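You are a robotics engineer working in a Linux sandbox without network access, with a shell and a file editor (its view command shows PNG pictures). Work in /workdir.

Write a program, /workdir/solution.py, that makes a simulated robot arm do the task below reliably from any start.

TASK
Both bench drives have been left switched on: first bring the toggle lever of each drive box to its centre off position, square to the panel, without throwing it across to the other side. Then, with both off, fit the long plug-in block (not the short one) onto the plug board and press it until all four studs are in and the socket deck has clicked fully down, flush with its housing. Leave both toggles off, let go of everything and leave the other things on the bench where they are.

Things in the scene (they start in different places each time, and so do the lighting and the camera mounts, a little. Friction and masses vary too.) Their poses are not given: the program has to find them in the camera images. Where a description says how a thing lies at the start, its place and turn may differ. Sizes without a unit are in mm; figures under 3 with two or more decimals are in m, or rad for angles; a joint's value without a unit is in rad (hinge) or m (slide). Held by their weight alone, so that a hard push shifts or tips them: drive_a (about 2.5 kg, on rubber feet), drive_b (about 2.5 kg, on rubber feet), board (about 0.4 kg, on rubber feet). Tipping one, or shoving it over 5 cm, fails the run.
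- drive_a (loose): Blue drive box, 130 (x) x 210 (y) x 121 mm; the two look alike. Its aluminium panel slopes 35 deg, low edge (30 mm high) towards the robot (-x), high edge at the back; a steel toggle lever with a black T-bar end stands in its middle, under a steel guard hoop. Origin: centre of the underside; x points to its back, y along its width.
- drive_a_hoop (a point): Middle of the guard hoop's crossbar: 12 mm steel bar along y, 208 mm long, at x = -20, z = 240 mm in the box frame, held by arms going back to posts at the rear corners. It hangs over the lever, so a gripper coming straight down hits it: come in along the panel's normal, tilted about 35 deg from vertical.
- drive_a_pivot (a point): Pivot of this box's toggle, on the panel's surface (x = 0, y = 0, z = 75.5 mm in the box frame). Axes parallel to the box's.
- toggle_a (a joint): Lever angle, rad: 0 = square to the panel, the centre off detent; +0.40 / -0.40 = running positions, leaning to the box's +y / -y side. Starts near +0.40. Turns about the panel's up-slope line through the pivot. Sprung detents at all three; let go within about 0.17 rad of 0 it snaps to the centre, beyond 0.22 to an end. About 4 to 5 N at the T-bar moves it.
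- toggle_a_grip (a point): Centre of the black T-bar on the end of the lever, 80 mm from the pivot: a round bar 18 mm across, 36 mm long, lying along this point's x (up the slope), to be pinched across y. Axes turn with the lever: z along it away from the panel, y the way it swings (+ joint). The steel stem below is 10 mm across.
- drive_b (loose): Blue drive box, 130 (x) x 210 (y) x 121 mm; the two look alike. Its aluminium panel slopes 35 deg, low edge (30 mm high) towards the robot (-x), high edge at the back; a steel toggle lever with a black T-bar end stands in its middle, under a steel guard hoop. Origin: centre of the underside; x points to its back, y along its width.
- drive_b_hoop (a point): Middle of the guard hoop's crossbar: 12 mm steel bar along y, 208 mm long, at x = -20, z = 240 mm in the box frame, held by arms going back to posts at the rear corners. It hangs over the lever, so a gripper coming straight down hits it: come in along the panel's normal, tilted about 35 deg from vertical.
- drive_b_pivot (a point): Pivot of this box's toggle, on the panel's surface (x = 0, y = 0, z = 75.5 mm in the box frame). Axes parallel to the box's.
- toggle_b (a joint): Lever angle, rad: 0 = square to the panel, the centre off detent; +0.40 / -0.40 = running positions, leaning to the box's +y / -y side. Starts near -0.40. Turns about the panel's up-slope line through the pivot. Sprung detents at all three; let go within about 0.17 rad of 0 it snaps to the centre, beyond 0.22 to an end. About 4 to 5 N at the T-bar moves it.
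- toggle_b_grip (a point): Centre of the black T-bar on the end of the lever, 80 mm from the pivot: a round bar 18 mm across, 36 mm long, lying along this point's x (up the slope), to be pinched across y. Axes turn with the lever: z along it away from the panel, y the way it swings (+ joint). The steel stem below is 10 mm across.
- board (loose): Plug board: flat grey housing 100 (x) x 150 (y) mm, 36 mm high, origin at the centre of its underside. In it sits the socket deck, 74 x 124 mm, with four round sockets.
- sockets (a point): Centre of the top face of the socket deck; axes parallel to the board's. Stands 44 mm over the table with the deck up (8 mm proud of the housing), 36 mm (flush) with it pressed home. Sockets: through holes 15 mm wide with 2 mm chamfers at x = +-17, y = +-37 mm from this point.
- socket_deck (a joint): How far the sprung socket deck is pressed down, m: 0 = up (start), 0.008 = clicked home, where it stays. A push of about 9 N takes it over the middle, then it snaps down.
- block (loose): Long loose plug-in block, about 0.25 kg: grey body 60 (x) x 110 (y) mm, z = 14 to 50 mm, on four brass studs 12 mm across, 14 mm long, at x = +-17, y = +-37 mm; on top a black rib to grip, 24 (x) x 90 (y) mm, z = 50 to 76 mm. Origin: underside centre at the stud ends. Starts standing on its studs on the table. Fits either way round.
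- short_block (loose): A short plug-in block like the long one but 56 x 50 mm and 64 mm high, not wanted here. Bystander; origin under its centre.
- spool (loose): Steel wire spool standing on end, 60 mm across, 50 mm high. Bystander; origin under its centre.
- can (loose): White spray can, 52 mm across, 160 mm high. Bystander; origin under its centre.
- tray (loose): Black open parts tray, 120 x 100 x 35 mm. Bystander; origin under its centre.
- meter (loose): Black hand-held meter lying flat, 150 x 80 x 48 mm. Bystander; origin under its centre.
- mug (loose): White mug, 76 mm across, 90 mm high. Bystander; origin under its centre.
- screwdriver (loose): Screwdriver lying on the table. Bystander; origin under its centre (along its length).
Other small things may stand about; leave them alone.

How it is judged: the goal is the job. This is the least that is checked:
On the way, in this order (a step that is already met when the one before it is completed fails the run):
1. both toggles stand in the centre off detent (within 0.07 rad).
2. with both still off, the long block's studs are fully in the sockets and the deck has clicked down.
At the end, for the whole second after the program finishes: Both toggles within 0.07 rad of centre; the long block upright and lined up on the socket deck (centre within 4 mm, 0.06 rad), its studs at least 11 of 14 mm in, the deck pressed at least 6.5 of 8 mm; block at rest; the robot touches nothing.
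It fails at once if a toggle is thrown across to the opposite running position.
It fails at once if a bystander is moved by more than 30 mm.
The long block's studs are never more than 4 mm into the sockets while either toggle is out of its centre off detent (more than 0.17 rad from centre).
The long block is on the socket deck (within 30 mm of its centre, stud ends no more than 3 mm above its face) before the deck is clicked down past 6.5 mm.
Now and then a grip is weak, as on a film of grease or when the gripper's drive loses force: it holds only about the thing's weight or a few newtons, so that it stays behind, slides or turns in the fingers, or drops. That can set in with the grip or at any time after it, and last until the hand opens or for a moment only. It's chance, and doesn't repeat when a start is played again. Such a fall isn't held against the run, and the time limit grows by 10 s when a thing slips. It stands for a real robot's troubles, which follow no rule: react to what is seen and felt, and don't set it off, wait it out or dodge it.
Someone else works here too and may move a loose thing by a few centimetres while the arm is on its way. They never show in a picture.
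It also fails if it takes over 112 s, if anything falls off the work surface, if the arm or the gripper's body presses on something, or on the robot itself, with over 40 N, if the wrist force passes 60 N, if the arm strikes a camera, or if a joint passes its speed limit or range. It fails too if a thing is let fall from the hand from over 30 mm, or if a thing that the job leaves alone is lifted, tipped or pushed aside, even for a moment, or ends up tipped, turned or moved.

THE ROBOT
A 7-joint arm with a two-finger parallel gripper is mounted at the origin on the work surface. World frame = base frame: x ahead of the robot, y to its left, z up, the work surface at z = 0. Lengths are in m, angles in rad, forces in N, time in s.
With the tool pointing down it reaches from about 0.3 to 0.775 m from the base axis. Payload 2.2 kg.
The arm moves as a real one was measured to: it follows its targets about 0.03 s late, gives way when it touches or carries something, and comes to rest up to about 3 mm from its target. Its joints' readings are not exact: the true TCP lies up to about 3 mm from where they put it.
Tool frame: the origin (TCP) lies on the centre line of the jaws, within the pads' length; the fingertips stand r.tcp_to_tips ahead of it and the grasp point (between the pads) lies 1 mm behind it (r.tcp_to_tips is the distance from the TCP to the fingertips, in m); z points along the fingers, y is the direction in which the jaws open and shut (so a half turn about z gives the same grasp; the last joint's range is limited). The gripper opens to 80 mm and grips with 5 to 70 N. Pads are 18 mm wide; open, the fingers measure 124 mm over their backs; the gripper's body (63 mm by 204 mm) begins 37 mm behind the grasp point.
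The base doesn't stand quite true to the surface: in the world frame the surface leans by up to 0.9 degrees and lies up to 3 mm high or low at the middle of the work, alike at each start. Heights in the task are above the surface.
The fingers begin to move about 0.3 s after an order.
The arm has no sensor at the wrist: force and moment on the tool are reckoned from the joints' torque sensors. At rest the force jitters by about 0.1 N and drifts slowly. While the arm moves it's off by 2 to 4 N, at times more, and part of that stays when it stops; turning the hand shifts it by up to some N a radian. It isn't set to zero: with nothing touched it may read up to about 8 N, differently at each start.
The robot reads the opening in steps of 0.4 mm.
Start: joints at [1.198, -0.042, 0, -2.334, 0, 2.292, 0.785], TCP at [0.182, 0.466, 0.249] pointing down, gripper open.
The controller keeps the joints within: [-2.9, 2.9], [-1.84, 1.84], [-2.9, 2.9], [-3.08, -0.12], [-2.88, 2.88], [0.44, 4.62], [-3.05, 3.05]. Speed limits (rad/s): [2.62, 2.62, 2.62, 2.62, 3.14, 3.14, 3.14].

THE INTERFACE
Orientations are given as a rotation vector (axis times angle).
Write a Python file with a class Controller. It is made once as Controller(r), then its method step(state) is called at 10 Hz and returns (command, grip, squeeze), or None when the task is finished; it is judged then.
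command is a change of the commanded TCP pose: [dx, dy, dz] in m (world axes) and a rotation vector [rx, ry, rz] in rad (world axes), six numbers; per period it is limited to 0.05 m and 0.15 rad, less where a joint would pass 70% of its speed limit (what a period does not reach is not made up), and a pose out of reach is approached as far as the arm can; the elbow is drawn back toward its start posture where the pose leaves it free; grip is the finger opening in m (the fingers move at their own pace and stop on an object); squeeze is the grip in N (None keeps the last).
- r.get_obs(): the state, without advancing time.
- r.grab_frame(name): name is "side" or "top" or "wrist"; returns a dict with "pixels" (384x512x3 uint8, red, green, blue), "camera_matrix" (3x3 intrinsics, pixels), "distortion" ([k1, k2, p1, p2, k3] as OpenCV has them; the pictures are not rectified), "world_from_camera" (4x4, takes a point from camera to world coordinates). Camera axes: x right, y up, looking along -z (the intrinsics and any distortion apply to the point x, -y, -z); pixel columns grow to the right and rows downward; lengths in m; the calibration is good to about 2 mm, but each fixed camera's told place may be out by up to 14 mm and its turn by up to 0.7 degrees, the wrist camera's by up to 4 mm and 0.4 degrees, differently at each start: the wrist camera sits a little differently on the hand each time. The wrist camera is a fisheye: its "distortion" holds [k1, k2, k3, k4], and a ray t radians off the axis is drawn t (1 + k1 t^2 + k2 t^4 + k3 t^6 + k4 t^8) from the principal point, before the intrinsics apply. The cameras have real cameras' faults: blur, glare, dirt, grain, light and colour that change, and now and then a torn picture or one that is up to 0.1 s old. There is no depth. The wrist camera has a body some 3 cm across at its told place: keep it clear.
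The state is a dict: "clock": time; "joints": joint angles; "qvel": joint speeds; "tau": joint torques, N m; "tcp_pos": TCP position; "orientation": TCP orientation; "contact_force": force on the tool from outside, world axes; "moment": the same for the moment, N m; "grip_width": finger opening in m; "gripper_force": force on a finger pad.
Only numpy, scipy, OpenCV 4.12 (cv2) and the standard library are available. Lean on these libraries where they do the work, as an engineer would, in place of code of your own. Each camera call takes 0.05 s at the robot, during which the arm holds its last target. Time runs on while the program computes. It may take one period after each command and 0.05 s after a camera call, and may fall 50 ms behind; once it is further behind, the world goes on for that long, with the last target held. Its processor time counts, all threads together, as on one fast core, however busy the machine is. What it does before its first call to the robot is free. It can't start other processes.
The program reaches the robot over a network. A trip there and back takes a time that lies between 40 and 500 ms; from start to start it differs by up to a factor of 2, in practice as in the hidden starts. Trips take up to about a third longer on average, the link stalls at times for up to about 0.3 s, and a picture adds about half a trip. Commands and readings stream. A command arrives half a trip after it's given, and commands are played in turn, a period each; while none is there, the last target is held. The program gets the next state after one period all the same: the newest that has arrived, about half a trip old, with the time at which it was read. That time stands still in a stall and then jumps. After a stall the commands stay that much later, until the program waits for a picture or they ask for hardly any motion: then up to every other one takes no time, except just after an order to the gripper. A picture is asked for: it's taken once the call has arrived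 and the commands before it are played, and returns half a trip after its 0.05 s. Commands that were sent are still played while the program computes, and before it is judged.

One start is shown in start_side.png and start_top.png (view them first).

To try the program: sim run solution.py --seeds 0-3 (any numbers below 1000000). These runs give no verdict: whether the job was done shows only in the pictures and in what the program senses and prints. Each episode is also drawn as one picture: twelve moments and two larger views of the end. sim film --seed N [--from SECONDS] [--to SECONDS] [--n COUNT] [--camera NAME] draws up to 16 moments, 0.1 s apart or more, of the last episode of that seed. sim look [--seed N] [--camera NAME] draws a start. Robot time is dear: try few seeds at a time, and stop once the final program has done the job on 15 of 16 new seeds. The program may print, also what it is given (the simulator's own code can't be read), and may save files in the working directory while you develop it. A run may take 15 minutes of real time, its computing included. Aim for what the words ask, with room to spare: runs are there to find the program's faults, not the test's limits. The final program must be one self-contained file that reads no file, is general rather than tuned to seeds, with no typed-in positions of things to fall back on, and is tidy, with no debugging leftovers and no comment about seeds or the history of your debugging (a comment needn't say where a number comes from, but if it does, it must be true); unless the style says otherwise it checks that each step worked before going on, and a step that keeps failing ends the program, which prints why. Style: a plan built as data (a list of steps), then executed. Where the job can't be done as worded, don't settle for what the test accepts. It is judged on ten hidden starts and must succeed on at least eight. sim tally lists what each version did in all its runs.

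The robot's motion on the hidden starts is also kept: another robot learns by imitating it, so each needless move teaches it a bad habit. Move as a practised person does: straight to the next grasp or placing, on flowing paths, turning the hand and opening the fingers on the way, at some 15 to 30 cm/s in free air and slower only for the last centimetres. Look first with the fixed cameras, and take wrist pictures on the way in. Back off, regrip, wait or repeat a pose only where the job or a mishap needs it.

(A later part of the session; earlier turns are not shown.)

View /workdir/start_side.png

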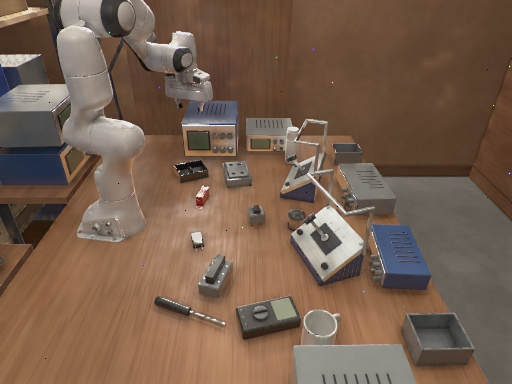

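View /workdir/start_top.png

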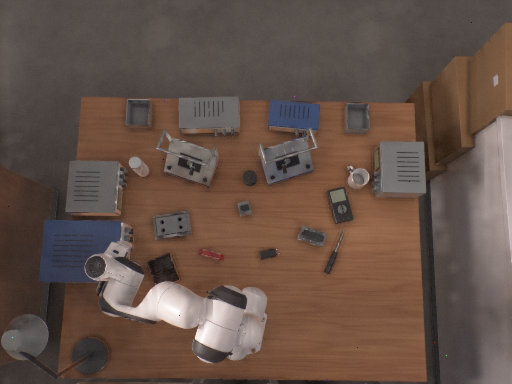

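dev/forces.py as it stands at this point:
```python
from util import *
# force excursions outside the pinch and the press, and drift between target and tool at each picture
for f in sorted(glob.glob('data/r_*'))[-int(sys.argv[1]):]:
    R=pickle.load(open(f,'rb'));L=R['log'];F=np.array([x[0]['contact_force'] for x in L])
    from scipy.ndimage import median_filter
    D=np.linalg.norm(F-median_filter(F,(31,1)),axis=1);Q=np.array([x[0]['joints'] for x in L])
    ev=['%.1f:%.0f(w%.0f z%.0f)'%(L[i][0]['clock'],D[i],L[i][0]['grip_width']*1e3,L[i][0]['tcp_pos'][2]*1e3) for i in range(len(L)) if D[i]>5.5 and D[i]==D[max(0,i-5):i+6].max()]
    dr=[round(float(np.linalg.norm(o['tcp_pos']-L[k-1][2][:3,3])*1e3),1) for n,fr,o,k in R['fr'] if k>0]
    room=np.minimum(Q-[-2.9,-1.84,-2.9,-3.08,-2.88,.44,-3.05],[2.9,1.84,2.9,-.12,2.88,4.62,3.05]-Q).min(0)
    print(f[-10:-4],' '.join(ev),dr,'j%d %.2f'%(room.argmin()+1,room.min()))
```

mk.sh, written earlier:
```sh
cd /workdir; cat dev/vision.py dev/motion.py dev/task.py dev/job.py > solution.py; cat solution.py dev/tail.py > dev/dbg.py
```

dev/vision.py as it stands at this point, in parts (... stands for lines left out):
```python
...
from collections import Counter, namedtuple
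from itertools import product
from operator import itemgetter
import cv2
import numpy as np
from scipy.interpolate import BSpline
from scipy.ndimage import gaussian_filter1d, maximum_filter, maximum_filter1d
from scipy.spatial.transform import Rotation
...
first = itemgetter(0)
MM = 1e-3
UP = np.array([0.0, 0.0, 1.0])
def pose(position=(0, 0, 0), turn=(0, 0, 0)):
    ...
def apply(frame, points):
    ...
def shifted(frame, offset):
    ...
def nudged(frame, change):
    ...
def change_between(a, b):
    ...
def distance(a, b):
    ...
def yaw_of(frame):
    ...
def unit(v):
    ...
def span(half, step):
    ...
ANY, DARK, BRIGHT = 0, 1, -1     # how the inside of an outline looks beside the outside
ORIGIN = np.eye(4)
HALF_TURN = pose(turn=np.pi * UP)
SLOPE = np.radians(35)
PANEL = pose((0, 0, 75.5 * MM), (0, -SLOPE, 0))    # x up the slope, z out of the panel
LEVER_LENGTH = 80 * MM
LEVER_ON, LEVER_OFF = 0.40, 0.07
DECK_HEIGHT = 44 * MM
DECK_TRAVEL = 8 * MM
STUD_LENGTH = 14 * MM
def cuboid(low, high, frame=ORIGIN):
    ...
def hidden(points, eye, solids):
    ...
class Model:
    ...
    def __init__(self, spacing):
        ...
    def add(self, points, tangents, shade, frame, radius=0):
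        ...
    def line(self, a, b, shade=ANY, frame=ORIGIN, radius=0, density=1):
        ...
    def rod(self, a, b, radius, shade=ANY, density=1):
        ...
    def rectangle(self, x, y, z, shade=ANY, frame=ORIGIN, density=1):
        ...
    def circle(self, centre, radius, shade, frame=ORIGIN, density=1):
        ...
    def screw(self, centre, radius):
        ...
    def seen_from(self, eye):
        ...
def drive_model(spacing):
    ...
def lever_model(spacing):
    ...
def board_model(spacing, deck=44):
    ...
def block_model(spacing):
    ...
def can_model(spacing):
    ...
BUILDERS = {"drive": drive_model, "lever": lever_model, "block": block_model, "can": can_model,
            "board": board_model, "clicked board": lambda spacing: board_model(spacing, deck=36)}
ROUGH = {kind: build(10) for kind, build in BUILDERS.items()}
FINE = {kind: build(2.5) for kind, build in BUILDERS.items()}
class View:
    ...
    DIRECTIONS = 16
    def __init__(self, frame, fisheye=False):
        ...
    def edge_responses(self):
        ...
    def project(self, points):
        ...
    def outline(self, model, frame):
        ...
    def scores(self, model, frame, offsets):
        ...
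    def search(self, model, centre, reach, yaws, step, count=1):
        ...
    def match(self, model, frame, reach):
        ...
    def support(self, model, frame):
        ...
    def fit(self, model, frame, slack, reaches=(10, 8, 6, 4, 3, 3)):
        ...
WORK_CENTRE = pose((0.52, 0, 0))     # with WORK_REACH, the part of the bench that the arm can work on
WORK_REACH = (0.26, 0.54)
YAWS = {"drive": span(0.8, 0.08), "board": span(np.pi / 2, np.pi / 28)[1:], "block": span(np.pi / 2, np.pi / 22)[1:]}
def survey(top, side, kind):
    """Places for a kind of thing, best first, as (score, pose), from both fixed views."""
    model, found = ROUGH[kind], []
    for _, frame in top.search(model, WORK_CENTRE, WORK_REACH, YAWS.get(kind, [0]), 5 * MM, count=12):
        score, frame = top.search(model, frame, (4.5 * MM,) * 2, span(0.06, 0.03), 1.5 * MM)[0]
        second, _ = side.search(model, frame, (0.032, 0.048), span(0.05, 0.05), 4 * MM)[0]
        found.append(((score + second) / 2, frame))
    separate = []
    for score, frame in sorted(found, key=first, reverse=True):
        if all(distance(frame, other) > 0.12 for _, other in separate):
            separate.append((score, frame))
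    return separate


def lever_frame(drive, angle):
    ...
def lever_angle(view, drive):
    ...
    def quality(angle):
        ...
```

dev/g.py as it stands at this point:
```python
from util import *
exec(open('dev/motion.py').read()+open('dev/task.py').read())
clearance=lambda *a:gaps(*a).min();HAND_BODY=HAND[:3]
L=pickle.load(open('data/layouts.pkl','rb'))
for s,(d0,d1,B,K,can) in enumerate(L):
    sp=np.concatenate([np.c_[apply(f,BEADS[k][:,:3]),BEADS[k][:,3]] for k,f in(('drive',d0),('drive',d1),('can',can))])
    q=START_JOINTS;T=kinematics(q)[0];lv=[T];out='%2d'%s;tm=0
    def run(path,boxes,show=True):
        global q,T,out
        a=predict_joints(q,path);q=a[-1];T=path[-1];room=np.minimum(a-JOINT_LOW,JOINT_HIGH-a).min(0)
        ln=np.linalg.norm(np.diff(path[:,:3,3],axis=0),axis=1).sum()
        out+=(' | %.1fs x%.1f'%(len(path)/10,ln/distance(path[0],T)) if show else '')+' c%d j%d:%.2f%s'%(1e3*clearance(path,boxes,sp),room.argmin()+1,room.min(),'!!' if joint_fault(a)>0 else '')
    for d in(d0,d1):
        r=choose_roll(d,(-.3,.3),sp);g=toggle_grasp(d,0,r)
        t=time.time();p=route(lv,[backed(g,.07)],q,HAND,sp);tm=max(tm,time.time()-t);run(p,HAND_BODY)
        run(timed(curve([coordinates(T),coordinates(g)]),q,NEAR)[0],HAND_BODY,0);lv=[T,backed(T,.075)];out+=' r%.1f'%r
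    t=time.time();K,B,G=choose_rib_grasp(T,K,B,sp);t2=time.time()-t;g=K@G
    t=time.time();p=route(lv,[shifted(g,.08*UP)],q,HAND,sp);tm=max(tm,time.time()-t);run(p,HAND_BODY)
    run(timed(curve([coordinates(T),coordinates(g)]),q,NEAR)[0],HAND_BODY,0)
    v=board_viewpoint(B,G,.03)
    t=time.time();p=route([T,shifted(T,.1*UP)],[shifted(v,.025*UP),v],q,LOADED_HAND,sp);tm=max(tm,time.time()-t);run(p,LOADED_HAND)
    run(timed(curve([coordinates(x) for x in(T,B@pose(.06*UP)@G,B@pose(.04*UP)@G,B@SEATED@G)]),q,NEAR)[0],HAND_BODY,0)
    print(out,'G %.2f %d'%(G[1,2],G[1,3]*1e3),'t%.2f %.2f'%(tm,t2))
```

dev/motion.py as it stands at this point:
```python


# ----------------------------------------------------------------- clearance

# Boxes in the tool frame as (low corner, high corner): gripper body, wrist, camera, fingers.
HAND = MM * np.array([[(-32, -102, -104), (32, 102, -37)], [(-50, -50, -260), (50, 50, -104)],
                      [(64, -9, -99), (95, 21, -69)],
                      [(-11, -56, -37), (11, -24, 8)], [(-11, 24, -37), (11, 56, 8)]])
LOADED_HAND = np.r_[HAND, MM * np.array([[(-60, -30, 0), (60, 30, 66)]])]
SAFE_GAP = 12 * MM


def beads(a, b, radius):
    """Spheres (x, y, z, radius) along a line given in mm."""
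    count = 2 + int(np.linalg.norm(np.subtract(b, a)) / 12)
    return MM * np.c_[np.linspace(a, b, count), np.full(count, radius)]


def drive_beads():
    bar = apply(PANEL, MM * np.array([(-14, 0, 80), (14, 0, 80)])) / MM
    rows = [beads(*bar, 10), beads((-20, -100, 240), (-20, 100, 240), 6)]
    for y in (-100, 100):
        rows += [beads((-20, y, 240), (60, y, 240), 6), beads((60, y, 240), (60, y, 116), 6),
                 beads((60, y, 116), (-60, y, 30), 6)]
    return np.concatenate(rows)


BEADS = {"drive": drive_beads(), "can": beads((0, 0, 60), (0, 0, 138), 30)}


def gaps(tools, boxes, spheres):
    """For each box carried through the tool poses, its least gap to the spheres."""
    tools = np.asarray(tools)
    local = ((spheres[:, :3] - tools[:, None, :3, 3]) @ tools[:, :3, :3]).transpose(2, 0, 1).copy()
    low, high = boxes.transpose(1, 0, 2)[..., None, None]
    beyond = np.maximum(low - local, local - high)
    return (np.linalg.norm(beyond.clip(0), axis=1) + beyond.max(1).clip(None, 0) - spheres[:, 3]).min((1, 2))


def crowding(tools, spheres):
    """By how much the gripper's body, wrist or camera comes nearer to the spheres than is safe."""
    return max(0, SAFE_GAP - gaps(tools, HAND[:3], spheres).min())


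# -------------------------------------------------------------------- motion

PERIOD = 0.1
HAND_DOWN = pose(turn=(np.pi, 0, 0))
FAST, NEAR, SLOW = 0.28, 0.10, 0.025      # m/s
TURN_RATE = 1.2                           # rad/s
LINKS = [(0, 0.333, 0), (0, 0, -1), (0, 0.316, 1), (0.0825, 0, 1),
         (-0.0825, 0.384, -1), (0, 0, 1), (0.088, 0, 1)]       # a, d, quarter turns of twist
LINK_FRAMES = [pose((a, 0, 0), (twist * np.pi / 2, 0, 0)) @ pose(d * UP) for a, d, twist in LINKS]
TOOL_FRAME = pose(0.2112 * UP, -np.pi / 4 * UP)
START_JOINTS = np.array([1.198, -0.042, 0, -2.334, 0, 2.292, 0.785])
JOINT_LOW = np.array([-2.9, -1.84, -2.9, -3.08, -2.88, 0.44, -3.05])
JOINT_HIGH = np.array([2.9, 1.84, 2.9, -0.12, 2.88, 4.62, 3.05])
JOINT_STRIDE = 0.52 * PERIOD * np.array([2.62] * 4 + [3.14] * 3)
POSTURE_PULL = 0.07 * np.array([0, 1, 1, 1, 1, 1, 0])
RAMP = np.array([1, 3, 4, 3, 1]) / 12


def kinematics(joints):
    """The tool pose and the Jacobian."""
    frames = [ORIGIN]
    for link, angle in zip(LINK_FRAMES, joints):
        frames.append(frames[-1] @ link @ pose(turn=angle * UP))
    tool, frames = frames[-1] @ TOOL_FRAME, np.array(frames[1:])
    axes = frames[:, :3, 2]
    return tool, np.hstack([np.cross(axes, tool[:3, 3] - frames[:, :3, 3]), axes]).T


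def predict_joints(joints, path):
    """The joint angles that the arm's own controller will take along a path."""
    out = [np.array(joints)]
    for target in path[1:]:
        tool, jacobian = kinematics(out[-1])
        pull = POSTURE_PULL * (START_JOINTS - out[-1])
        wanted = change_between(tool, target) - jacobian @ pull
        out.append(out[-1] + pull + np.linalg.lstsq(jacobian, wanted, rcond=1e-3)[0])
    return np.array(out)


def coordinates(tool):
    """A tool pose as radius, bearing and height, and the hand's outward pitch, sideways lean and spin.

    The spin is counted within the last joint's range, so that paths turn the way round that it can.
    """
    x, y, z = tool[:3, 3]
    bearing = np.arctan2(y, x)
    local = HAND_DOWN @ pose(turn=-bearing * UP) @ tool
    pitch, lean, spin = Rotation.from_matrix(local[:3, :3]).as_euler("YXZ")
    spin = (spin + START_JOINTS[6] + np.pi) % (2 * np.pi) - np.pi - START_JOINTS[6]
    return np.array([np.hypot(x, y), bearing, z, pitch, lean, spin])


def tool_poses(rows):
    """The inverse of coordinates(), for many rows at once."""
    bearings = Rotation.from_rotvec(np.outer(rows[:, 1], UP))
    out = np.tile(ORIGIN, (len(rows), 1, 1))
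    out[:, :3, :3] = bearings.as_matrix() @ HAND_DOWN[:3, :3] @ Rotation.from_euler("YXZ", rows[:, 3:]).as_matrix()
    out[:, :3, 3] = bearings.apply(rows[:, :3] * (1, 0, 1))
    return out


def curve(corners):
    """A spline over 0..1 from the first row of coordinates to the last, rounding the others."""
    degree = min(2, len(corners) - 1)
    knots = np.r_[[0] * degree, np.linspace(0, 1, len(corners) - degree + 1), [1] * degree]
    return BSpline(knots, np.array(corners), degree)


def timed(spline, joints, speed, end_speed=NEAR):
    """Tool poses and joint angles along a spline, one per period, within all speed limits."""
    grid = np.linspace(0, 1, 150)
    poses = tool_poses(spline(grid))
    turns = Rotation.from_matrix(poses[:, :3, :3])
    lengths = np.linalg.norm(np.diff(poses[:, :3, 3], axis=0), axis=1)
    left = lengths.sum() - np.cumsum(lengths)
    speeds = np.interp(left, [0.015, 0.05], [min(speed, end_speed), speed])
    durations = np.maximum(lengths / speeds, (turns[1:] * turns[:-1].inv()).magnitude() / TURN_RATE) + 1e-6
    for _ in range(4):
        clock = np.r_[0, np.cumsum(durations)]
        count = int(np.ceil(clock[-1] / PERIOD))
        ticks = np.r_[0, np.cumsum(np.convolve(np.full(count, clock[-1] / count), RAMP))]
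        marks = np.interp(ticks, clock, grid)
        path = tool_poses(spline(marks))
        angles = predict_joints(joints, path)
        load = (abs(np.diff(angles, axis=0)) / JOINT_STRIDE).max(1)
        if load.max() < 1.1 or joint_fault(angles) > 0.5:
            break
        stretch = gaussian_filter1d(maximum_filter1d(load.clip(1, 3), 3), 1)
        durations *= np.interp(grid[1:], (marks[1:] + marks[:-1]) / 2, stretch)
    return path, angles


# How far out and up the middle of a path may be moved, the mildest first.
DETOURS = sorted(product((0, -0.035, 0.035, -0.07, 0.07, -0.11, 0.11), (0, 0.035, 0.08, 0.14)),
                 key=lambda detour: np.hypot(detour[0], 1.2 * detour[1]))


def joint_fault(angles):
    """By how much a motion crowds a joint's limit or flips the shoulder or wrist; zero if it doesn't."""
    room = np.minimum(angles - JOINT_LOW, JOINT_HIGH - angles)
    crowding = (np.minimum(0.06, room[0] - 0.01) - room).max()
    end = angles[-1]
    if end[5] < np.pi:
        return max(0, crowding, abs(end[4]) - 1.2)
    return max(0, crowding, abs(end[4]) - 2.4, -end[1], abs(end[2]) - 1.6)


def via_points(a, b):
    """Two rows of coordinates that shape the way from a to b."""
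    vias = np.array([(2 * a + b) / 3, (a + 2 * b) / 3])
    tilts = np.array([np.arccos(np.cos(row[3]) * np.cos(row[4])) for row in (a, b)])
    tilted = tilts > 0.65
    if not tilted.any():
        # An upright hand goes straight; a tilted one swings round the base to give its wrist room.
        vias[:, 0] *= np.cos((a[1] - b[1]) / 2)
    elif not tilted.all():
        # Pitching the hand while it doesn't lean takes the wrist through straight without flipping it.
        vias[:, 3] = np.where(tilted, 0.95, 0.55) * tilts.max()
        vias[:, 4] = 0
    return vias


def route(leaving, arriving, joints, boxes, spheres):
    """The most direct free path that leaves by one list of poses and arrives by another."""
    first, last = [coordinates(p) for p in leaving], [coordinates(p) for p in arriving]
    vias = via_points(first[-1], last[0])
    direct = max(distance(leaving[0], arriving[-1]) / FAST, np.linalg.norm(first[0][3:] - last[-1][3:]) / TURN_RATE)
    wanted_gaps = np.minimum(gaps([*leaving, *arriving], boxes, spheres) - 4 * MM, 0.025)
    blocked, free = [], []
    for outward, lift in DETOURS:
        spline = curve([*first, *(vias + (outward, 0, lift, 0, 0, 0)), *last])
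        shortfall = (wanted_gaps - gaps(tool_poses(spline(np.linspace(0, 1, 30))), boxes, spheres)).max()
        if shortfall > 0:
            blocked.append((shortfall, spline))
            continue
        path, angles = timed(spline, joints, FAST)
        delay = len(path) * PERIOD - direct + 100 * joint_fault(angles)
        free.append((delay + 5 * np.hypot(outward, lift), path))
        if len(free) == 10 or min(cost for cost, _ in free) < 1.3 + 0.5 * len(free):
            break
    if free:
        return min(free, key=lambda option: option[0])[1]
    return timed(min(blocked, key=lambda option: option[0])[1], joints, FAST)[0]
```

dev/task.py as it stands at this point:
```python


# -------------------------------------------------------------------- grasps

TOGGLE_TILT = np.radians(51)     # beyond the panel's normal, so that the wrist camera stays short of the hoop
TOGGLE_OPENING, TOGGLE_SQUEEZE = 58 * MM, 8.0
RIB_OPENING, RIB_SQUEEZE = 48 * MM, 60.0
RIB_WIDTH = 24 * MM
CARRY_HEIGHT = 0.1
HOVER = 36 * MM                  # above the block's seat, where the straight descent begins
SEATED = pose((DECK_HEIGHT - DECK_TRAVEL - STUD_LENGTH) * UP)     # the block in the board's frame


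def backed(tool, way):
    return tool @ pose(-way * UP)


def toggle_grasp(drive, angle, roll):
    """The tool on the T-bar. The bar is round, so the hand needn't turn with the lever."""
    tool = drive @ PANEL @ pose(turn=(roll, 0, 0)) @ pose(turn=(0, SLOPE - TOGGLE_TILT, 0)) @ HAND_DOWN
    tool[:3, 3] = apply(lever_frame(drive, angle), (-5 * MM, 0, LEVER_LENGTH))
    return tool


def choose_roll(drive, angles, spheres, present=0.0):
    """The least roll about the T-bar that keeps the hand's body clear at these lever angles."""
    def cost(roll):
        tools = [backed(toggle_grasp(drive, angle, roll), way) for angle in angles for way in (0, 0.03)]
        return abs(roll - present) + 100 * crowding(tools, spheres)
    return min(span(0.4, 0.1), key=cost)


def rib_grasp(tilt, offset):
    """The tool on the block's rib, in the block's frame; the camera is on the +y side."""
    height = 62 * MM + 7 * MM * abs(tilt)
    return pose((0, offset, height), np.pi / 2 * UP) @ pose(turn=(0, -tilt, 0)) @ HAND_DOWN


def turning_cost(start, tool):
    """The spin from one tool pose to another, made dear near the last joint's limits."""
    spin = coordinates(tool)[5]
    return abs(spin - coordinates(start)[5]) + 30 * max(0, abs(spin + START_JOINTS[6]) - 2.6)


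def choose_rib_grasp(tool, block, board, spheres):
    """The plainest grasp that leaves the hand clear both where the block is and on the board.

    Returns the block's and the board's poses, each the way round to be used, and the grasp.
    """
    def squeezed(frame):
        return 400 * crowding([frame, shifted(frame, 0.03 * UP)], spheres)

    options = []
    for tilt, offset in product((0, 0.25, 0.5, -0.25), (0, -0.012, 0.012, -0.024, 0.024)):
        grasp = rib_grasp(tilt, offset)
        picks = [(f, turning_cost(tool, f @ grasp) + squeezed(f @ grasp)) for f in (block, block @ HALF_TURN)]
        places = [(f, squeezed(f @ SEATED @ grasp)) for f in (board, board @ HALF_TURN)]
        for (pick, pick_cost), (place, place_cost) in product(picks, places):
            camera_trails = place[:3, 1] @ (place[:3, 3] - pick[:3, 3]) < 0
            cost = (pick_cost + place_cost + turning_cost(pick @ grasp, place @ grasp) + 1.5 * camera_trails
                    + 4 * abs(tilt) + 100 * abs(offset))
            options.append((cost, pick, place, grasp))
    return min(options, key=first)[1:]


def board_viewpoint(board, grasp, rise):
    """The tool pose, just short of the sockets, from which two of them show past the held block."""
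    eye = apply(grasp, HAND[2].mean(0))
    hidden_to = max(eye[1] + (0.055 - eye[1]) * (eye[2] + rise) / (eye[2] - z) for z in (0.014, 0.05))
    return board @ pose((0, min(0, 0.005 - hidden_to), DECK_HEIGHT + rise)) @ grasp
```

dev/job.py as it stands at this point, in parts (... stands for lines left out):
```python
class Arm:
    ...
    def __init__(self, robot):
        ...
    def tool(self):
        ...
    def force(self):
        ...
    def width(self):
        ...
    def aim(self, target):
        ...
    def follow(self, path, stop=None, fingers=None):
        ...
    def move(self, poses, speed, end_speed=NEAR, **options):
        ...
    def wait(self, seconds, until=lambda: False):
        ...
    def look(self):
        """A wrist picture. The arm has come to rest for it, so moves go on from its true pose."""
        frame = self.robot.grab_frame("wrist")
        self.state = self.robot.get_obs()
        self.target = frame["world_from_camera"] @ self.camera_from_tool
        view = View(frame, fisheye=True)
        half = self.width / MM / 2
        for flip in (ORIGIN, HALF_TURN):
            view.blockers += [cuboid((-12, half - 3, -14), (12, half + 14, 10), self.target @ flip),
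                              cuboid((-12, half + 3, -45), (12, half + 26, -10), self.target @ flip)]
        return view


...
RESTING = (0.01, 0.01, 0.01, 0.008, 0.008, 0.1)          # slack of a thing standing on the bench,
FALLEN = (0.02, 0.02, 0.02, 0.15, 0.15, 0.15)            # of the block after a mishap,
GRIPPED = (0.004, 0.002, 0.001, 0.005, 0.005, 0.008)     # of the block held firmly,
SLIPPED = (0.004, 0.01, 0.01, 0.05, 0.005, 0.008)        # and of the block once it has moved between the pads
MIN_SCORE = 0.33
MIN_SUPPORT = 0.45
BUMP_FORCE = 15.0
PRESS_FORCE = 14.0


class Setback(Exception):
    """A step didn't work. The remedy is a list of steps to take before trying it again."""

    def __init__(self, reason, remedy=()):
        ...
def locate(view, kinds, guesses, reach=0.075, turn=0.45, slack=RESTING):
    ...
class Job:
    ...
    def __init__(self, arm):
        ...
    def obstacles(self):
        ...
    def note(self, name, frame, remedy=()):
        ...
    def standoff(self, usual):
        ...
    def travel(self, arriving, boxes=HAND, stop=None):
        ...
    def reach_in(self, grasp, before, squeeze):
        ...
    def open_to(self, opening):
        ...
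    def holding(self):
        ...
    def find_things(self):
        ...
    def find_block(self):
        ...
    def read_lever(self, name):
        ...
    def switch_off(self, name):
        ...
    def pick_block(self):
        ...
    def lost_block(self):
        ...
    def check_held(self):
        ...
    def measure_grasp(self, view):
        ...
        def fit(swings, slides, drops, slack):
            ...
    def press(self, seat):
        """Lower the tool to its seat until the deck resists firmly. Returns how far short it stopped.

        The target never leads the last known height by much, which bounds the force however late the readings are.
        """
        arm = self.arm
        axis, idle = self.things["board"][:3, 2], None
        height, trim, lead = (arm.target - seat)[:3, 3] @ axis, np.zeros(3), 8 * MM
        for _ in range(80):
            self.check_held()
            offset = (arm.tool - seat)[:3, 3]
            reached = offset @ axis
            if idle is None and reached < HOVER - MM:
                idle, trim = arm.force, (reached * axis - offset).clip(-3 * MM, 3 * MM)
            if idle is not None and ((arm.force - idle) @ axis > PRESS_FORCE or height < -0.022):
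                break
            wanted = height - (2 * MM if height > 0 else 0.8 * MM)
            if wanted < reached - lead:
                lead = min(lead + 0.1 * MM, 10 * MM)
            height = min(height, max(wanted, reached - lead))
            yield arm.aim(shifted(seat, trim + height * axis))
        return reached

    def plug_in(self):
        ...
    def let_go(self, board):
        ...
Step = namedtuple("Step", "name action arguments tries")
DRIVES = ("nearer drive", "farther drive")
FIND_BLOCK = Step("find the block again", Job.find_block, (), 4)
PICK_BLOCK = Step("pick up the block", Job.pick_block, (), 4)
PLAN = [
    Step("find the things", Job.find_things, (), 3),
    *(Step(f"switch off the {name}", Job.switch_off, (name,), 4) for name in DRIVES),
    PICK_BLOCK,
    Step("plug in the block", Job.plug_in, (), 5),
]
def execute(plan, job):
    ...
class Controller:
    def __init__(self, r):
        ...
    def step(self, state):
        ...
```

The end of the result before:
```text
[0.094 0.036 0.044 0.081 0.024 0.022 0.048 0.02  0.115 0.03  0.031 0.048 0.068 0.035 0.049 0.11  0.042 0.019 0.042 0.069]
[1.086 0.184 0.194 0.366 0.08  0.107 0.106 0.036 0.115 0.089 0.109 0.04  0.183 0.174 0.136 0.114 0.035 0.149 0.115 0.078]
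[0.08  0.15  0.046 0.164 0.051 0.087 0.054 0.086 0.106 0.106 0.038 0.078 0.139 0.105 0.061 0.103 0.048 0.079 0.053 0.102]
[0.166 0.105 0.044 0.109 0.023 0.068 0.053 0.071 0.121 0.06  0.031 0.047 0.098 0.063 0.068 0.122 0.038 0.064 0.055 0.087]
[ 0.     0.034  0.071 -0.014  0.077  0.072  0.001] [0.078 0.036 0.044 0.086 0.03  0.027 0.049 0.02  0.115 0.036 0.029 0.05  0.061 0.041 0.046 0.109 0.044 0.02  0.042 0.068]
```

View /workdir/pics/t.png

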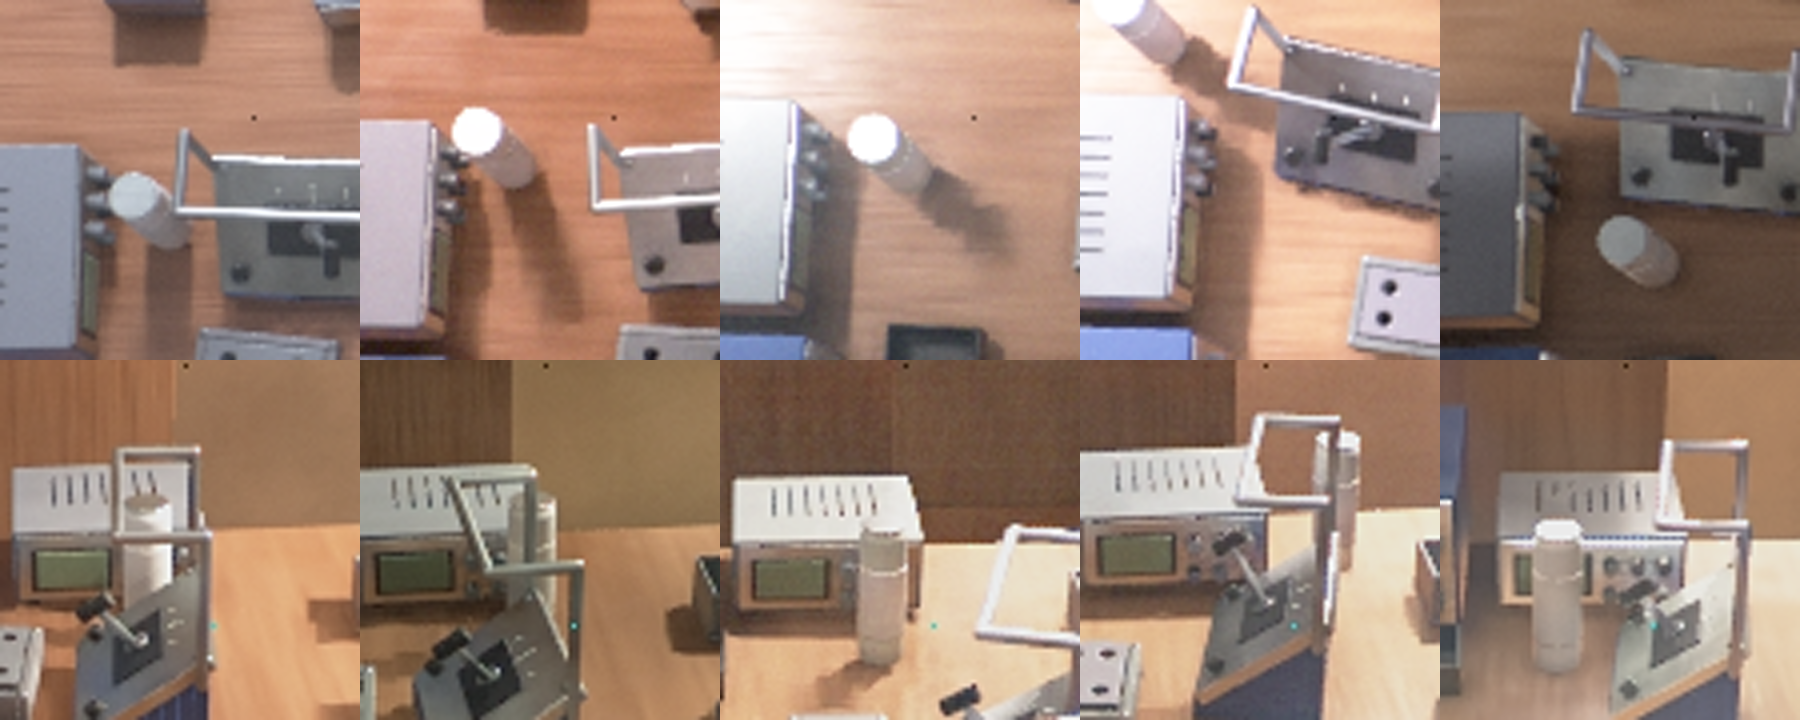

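```bash
cd /workdir; python3 - <<'E'
def sub(f,*pairs):
    s=open(f).read()
    for a,b in pairs:
        assert a in s,a
        s=s.replace(a,b)
    open(f,'w').write(s)
sub('dev/vision.py',("    model, found = ROUGH[kind], []\n","    model, found = ROUGH[kind], []\n    side_share = 0.15 if kind == \"can\" else 0.5      # a drive often hides the can from the side\n"),
 ("((score + second) / 2, frame)","(score + side_share * (second - score), frame)"))
sub('dev/motion.py',("0.52 * PERIOD","0.5 * PERIOD"),
 ("    elif not tilted.all():\n","    elif tilted.all():\n        vias[:, 3] = np.arccos(np.clip(np.cos(tilts.max()) / np.cos(vias[:, 4]), -1, 1))\n    else:\n"))
sub('dev/task.py',("span(0.4, 0.1)","span(0.5, 0.1)"),("(0, 0.25, 0.5, -0.25)","(0, 0.2, 0.35, 0.5, -0.2, -0.35)"))
sub('dev/job.py',("        half = self.width / MM / 2\n","        view.blockers.append(cuboid((-30, -102, -104), (26, 102, -34), self.target))\n        half = self.width / MM / 2\n"),
 ("""            wanted = height - (2 * MM if height > 0 else 0.8 * MM)
            if wanted < reached - lead:
                lead = min(lead + 0.1 * MM, 10 * MM)
""","""            wanted = height - (2 * MM if height > 0 else 1.1 * MM)
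            lead = min(lead + 0.4 * MM, 14 * MM) if wanted < reached - 9 * MM else 9 * MM
"""),("np.zeros(3), 8 * MM","np.zeros(3), 9 * MM"),("PRESS_FORCE = 14.0","PRESS_FORCE = 13.0"))
E
sh mk.sh; python3 dev/f.py | paste - - - -; python3 dev/g.py | grep -E 'c-|c[0-9] |!!| [5-9]\..s'; sim run dev/dbg.py --seeds 13,21,23,35,38,46; python3 dev/forces.py 6; sim tally
```

```text
0 [0.69 0.31][0.596 0.475]	1 [0.41 0.3 ][0.57  0.471]	2 [0.66 0.3 ][0.554 0.483]	3 [0.63 0.29][0.611 0.454]
4 [0.67 0.27][0.513 0.454]	5 [0.56 0.33][0.585 0.488]	6 [0.62 0.3 ][0.558 0.482]	7 [0.75 0.36][0.48 0.48]
8 [0.64 0.42][0.597 0.488]	9 [0.43 0.28][0.565 0.455]	10 [0.75 0.32][0.567 0.47 ]	11 [0.64 0.32][0.55  0.483]
12 [0.44 0.44][ 0.504 -0.355]	13 [0.46 0.25][0.529 0.485]	14 [0.39 0.29][0.593 0.447]	15 [0.53 0.3 ][0.561 0.482]
16 [0.56 0.33][0.539 0.49 ]	17 [0.64 0.31][0.555 0.467]	18 [0.29 0.28][ 0.355 -0.093]	19 [0.6  0.48][0.621 0.488]
20 [0.72 0.26][0.54  0.483]	21 [0.55 0.27][0.613 0.451]	22 [0.58 0.28][0.559 0.478]	23 [0.58 0.3 ][0.568 0.447]
24 [0.69 0.5 ][0.519 0.49 ]	25 [0.48 0.32][0.514 0.467]	26 [0.46 0.39][0.592 0.431]	27 [0.71 0.25][0.575 0.46 ]
28 [0.68 0.28][0.554 0.491]	29 [0.76 0.28][0.53  0.446]	30 [0.55 0.37][0.518 0.472]	31 [0.58 0.43][0.59  0.433]
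32 [0.6  0.32][0.504 0.485]	33 [0.6  0.36][0.578 0.418]	34 [0.7  0.31][0.52  0.446]	35 [0.5  0.33][0.546 0.475]
36 [0.59 0.27][0.605 0.493]	37 [0.65 0.26][0.539 0.475]	38 [0.62 0.29][0.559 0.488]	39 [0.57 0.28][0.551 0.47 ]
40 [0.55 0.29][0.623 0.472]	41 [0.55 0.37][0.567 0.45 ]	42 [0.46 0.34][0.509 0.433]	43 [0.58 0.36][0.614 0.48 ]
44 [0.71 0.45][0.567 0.442]	45 [0.6  0.24][0.709 0.346]	46 [0.71 0.3 ][0.493 0.423]	47 [0.68 0.51][0.599 0.483]
 4 | 3.2s x1.0 c87 j4:0.48 c22 j4:0.67 r0.0 | 2.5s x1.1 c22 j4:0.57 c22 j4:0.68 r0.0 | 3.4s x1.1 c-6 j4:0.47 c-2 j2:1.13 | 3.3s x1.1 c-1 j4:0.73 c8 j4:0.97 G -0.34 24 t0.06 0.11
11 | 3.1s x1.0 c72 j4:0.48 c9 j4:0.78 r0.4 | 2.3s x1.1 c9 j4:0.33 c22 j4:0.33 r0.0 | 3.0s x1.1 c22 j4:0.28 c39 j4:0.62 | 2.8s x1.2 c21 j4:0.43 c23 j4:0.50 G -0.00 0 t0.15 0.11
13 | 2.2s x1.0 c64 j4:0.33 c5 j4:0.69 r0.5 | 2.2s x1.1 c5 j4:0.34 c22 j4:0.35 r0.0 | 3.5s x1.1 c22 j4:0.34 c111 j4:0.74 | 2.7s x1.1 c39 j4:0.39 c40 j4:0.50 G -0.00 0 t0.11 0.11
23 | 2.2s x1.0 c87 j4:0.40 c22 j4:0.56 r0.0 | 2.5s x1.1 c22 j4:0.49 c22 j4:0.55 r0.0 | 2.8s x1.1 c5 j4:0.43 c5 j4:0.67 | 2.3s x1.2 c13 j4:0.57 c40 j4:0.69 G -0.00 0 t0.05 0.13
35 | 2.7s x1.0 c87 j4:0.23 c22 j6:0.66 r0.0 | 2.8s x1.1 c22 j4:0.22 c22 j4:0.73 r0.0 | 4.3s x1.2 c-3 j4:0.28 c24 j4:0.95 | 3.3s x1.5 c20 j4:0.38 c35 j4:0.60 G -0.00 0 t0.15 0.14
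38 | 2.8s x1.0 c73 j4:0.53 c17 j4:0.88 r0.2 | 3.1s x1.1 c17 j4:0.50 c22 j4:0.53 r0.0 | 2.0s x1.3 c8 j4:0.51 c8 j4:1.14 | 2.8s x1.1 c15 j4:0.83 c9 j2:1.19 G -0.34 24 t0.07 0.12
46 | 3.0s x1.0 c56 j4:0.45 c1 j4:0.63 r0.5 | 3.0s x1.1 c1 j4:0.62 c22 j4:0.70 r0.0 | 2.3s x1.1 c22 j4:0.44 c91 j4:0.57 | 2.6s x1.2 c98 j4:0.40 c110 j4:0.43 G -0.00 0 t0.10 0.13
seed 13: ran (33.86 s, 2.49 s of it while the program computed)
  peaks (forces smoothed over 0.04 s; joint_speed as a share of its limit): {'wrist_N': 12.94, 'joint_speed': 0.54}; upsets: ['block was moved 32 mm at 18.0 s']
  printed:
    rec 1799219635151
    5.7 #3 drive 0.77 [586.1 316.5  -4.3] [-18.8   0.5  -0.1]
         lever 0.65 -0.400
    9.5 #4 drive 0.68 [585.8 317.2  -4.3] [-18.7   0.7   0.1]
         lever 0.69 0.048
    12.3 #5 drive 0.76 [599.1 -88.2   0.5] [-16.3   0.6  -0.2]
         lever 0.65 0.424
    16.1 #6 drive 0.79 [598.2 -87.2   1.2] [-16.2   0.7  -0.2]
         lever 0.44 0.012
    20.3 #7 block 0.83 [ 434.1 -336.5    6. ] [-27.4  -0.1  -0.2]
    25.7 #8 block 0.65 [396.7 166.4  68.6] [8.4 0.4 0.4]
    25.7 #8 block 0.58 [396. 171.  68.] [8.5 0.4 4.4]
    25.7 #8 board 0.73 [391.8 215.9   1.7] [ 9.1  0.  -0. ]
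         press short 0.1 entryF [1.  1.2 1.6] lat@24 [ 0.1 -0.1] lat@10 [-0.2 -0.2] grasp [-3.   0.1 61.1] [  90.1    0.  -179.9]
    31.8 #9 block 0.72 [393.  216.8  24.3] [ 9.2 -0.   0.1]
    Done: both drives are off and the block is pressed home.
seed 21: ran (35.92 s, 1.79 s of it while the program computed)
  peaks (forces smoothed over 0.04 s; joint_speed as a share of its limit): {'wrist_N': 14.92, 'joint_speed': 0.74}
  printed:
    rec 1799219635422
    5.1 #3 drive 0.66 [542.9 115.2  -0.1] [-35.    0.   -0.4]
         lever 0.74 0.448
    8.8 #4 drive 0.65 [543.  115.7  -1.3] [-34.3   0.2  -0.3]
         lever 0.66 0.036
    12.1 #5 drive 0.75 [ 627.1 -166.9    2.1] [ 4.8 -1.1 -0.3]
         lever 0.65 -0.412
    16.5 #6 drive 0.58 [ 626.4 -166.8    5.8] [ 4.5 -0.9 -0.3]
         lever 0.66 0.024
    22.6 #7 block 0.73 [ 453.4 -262.8    4.1] [-11.    0.   -0.1]
    28.1 #8 block 0.63 [392.8 291.2  74.6] [10.   0.4  0.1]
    28.1 #8 block 0.62 [392.8 291.2  74.9] [10.   0.4 -0.1]
    28.1 #8 board 0.78 [387.7 337.3  -1.4] [10.4  0.1 -0. ]
         press short 0.9 entryF [1.2 1.1 1. ] lat@24 [-0.2  0.4] lat@10 [-0.1 -0. ] grasp [-1.1  0.4 62.1] [  90.    -0.  -179.9]
    33.8 #9 block 0.59 [389.3 337.8  21.7] [10.2 -0.2 -0. ]
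    Done: both drives are off and the block is pressed home.
seed 23: ran (34.77 s, 2.46 s of it while the program computed)
  peaks (forces smoothed over 0.04 s; joint_speed as a share of its limit): {'wrist_N': 20.47, 'joint_speed': 0.61}; upsets: ['block was moved 27 mm at 5.4 s']
  printed:
    rec 1799219634459
    5.8 #3 drive 0.74 [601.3 218.8  -1.6] [ 2.1  0.9 -0.2]
         lever 0.66 0.436
    9.9 #4 drive 0.70 [600.6 218.9  -1.8] [ 2.   1.  -0.1]
         lever 0.58 0.036
    13.1 #5 drive 0.70 [ 616.5 -263.4    2.2] [-16.8  -0.3   0.2]
         lever 0.79 -0.376
    17.0 #6 drive 0.69 [ 614.9 -264.     2.9] [-16.4   0.    0.3]
         lever 0.83 0.048
    20.9 #7 block 0.61 [501.8 112.1  -3.8] [-152.4   -0.2   -0.1]
    25.8 #8 block 0.35 [ 422.3 -264.1   75.1] [173.7  -0.4   0.2]
    25.8 #8 block 0.59 [ 420.9 -267.5   79.2] [173.5  -0.4   2.1]
    25.8 #8 board 0.76 [ 421.6 -308.6    7.5] [174.5   0.    0. ]
         press short 0.3 entryF [1.7 0.5 2.1] lat@24 [ 0.1 -0.1] lat@10 [-0.3  0.2] grasp [-1.6 -1.  56.8] [  90.     1.9 -180. ]
    32.6 #9 block 0.62 [ 421.9 -308.1   28.4] [174.5   0.    0.1]
    Done: both drives are off and the block is pressed home.
seed 35: ran (70.43 s, 3.27 s of it while the program computed)
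  peaks (forces smoothed over 0.04 s; joint_speed as a share of its limit): {'wrist_N': 37.85, 'joint_speed': 0.9}; upsets: ['block was moved 22 mm at 3.3 s']
  printed:
    rec 1799219631476
    4.8 #3 drive 0.69 [566.5 121.7  -5.2] [-27.7   0.5  -0.4]
         lever 0.77 -0.388
    8.5 #4 drive 0.70 [565.5 121.2  -5.6] [-27.4   0.6  -0.5]
         lever 0.39 0.024
    11.8 #5 drive 0.70 [ 589.1 -314.7   -0. ] [-4.8  0.6  0.1]
         lever 0.67 0.436
    15.4 #6 drive 0.76 [ 588.5 -315.2    1.4] [-5.   0.6  0. ]
         lever 0.67 0.012
    19.4 #7 block 0.69 [484.1 265.1  -4.6] [-62.9   0.3  -0.1]
    Could not pick up the block: the hand ran into something. Trying again.
    21.9 #8 block 0.75 [486.3 263.3  -3.2] [-62.7   0.2  -0.3]
    Could not plug in the block: the block slipped out of the fingers. Trying again.
    25.1 #9 block 0.48 [508.4 229.6  -5.6] [-54.   -2.8  -0.1]
    25.1 #9 block 0.47 [508.5 238.1  18.8] [-53.8   3.1  -1. ]
    25.1 #9 block 0.35 [511.5 234.1  39.7] [-31.7   1.   -0.1]
    26.8 #10 block 0.69 [496.7 253.4  -3.2] [-47.5   0.3   0.4]
    Could not pick up the block: the fingers didn't close on the rib. Trying again.
    31.0 #11 block 0.77 [495.4 253.8  -2.6] [-47.2   0.8  -0.5]
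    36.4 #12 block 0.64 [ 250.7 -297.6    8.6] [-169.2    5.4    5.7]
    36.4 #12 block 0.75 [ 250.3 -295.4    8.7] [-169.1    5.5    3.8]
    36.4 #12 board 0.39 [ 355.6 -236.1    4.6] [-162.    0.    0.]
    36.4 #12 clicked board 0.43 [ 424.7 -233.    -4.9] [175.3  -0.1   0.1]
    Could not plug in the block: the wrist camera doesn't show the board. Trying again.
    38.8 #13 block 0.69 [ 438.  -214.6   98.1] [-147.7   10.8   27.1]
    38.8 #13 block 0.48 [ 434.7 -212.    96.9] [-147.7   10.8   17.5]
    38.8 #13 board 0.84 [ 431.9 -222.5   -2.5] [175.4  -0.   -0.1]
    38.8 #13 clicked board 0.76 [ 431.9 -222.2   -1.7] [175.4  -0.   -0. ]
         press short 59.2 entryF [0.4 0.6 1.1] lat@24 [-2.4 18.8] lat@10 [-2.4 18.8] grasp [-0.3  0.2 83.6] [  89.8   -0.2 -179.9]
    Could not plug in the block: it stopped 59 mm short. Trying again.
    49.5 #14 block 0.66 [ 447.2 -184.    93.3] [-136.5    7.3   21.3]
    49.5 #14 block 0.45 [ 444.4 -182.5   92.2] [-136.6    7.3   12.2]
    49.5 #14 board 0.81 [ 430.5 -223.    -1.4] [175.4  -0.   -0.2]
    49.5 #14 clicked board 0.65 [ 430.7 -224.8    0.3] [174.9  -0.   -0.1]
         press short 63.1 entryF [0.7 0.5 0.7] lat@24 [ 1.2 12.4] lat@10 [ 1.2 12.4] grasp [-0.4  0.6 83.7] [  89.6   -0.2 -179.9]
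    Could not plug in the block: it stopped 63 mm short. Trying again.
    60.3 #15 block 0.70 [ 469.5 -193.8   99.6] [-151.3   15.1   25.8]
    60.3 #15 block 0.69 [ 469.2 -193.2   99.4] [-151.3   15.1   25.2]
    60.3 #15 board 0.83 [ 433.1 -220.6    2.7] [175.6  -0.   -0.3]
    60.3 #15 clicked board 0.57 [ 433.4 -219.9    4.4] [175.9  -0.   -0.2]
         press short -0.9 entryF [1.2 0.9 0.9] lat@24 [-0.4  0. ] lat@10 [-1.  -0.2] grasp [-0.4  0.3 83.8] [  89.6   -0.3 -180. ]
    68.5 #16 block 0.72 [ 433.5 -220.6   21.1] [175.5   0.2  -0.4]
    Done: both drives are off and the block is pressed home.
seed 38: ran (32.05 s, 1.72 s of it while the program computed)
  peaks (forces smoothed over 0.04 s; joint_speed as a share of its limit): {'wrist_N': 19.64, 'joint_speed': 0.56}; upsets: ['block was moved 34 mm at 11.2 s']
  printed:
    rec 1799219700993
    5.4 #3 drive 0.73 [640.  303.5  -5. ] [-10.8   0.6   0.1]
         lever 0.69 0.424
    8.9 #4 drive 0.69 [638.8 305.8  -4.4] [-10.3   0.6   0.2]
         lever 0.55 0.024
    12.5 #5 drive 0.70 [ 578.1 -347.3    1.8] [-31.5  -0.1  -0.2]
         lever 0.78 -0.412
    16.1 #6 drive 0.76 [ 577.3 -347.2    3.2] [-31.7  -0.1  -0.4]
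         lever 0.77 0.000
    18.6 #7 block 0.80 [ 495.8 -216.9    4.2] [-85.3  -0.1  -0.3]
    24.4 #8 block 0.81 [473.  265.8  68.4] [-3.3 -0.1 -0.3]
    24.4 #8 board 0.77 [480.4 333.   -2.3] [-2.9  0.1 -0.2]
         press short 0.9 entryF [2.1 1.2 1.3] lat@24 [ 0.3 -0.3] lat@10 [ 0.4 -0.3] grasp [ -1.8 -11.5  66.1] [  90.   -20.  -179.9]
    30.2 #9 block 0.77 [482.  333.2  21.6] [-3.1 -0.1 -0.2]
    Done: both drives are off and the block is pressed home.
seed 46: ran (30.71 s, 1.9 s of it while the program computed)
  peaks (forces smoothed over 0.04 s; joint_speed as a share of its limit): {'wrist_N': 21.28, 'joint_speed': 0.56}
  printed:
    rec 1799219704231
    4.5 #3 drive 0.74 [604.3 338.4  -0.7] [-6.1  0.2 -0.3]
         lever 0.70 -0.400
    8.1 #4 drive 0.59 [603.5 337.8  -0.9] [-6.2  0.4 -0.6]
         lever 0.69 0.000
    11.7 #5 drive 0.68 [ 658.  -296.8    3.1] [-14.5  -1.2   0.2]
         lever 0.61 0.448
    15.2 #6 drive 0.65 [ 656.7 -297.5    5.4] [-14.8  -1.    0.2]
         lever 0.68 0.036
    18.3 #7 block 0.87 [450.1 102.   -0.5] [-52.4   0.1  -0.2]
    23.1 #8 block 0.61 [ 370.8 -207.6   75.6] [-169.9   -0.2   -0.1]
    23.1 #8 block 0.55 [ 372.2 -215.6   73.1] [-169.7   -0.2    7.9]
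    23.1 #8 board 0.71 [ 375.2 -253.9    5.2] [-171.4   -0.1    0.1]
         press short -1.0 entryF [0.5 1.1 1.8] lat@24 [-0.   0.2] lat@10 [-0.1  0.4] grasp [-1.   1.4 62. ] [  90.    0. -180.]
    28.9 #9 block 0.70 [ 376.  -253.5   24.1] [-171.5    0.    -0.1]
    Done: both drives are off and the block is pressed home.
seed 13 drawn, picture: /workdir/pics/film_14_13.png
seed 21 drawn, picture: /workdir/pics/film_14_21.png
seed 23 drawn, picture: /workdir/pics/film_14_23.png
seed 35 drawn, picture: /workdir/pics/film_14_35.png
seed 38 drawn, picture: /workdir/pics/film_14_38.png
seed 46 drawn, picture: /workdir/pics/film_14_46.png
6 run
631476 8.0:9(w18 z135) 14.9:11(w18 z140) 19.1:18(w48 z193) 21.0:27(w48 z106) 23.2:6(w48 z115) 24.5:12(w0 z83) 26.1:17(w48 z84) 28.2:12(w48 z90) 37.2:8(w23 z91) 40.3:6(w23 z170) 60.0:7(w23 z164) 67.2:24(w23 z107) [0.8, 0.8, 0.5, 0.8, 82.1, 37.4, 39.2, 25.3, 10.4, 231.7, 34.6, 24.9, 20.3, 2.9] j6 -0.01
634459 9.5:10(w18 z137) 16.7:9(w18 z141) 24.6:8(w24 z125) 31.5:19(w24 z85) [0.6, 0.5, 1.5, 1.6, 0.8, 2.2, 2.7] j4 0.27
635151 9.1:9(w18 z134) 15.7:11(w18 z140) 30.1:15(w24 z85) [0.9, 2.2, 1.0, 1.5, 1.1, 1.6, 2.4] j4 0.30
635422 8.3:8(w18 z138) 16.1:8(w18 z140) 32.7:15(w24 z83) [0.8, 0.6, 80.8, 1.5, 1.0, 1.6, 1.8] j4 0.10
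700993 8.4:11(w18 z137) 15.5:8(w18 z139) 28.9:19(w24 z87) [1.3, 1.2, 1.2, 1.1, 0.7, 1.5, 2.0] j4 0.28
704231 7.5:8(w18 z135) 14.5:12(w18 z140) 27.7:22(w24 z88) [0.2, 1.1, 1.3, 1.4, 0.5, 1.6, 1.9] j4 0.32
version 1, dev/grab.py: 2 runs, on seeds 0-1; peak wrist force 0 N, highest fall 0 mm, largest shift of a thing to be left alone 0 mm
version 2, dev/explore.py: 1 runs, on seeds 0; peak wrist force 15 N, highest fall 0 mm, largest shift of a thing to be left alone 0 mm
version 3, dev/dbg.py: 1 runs, on seeds 2; peak wrist force 40 N, highest fall 0 mm, largest shift of a thing to be left alone 0 mm
version 4, dev/dbg.py: 4 runs, on seeds 3-6; peak wrist force 24 N, highest fall 0 mm, largest shift of a thing to be left alone 0 mm
version 5, dev/dbg.py: 6 runs, on seeds 13,21,23,35,38,46; peak wrist force 38 N, highest fall 0 mm, largest shift of a thing to be left alone 2 mm
The program as it stands hasn't run.
```

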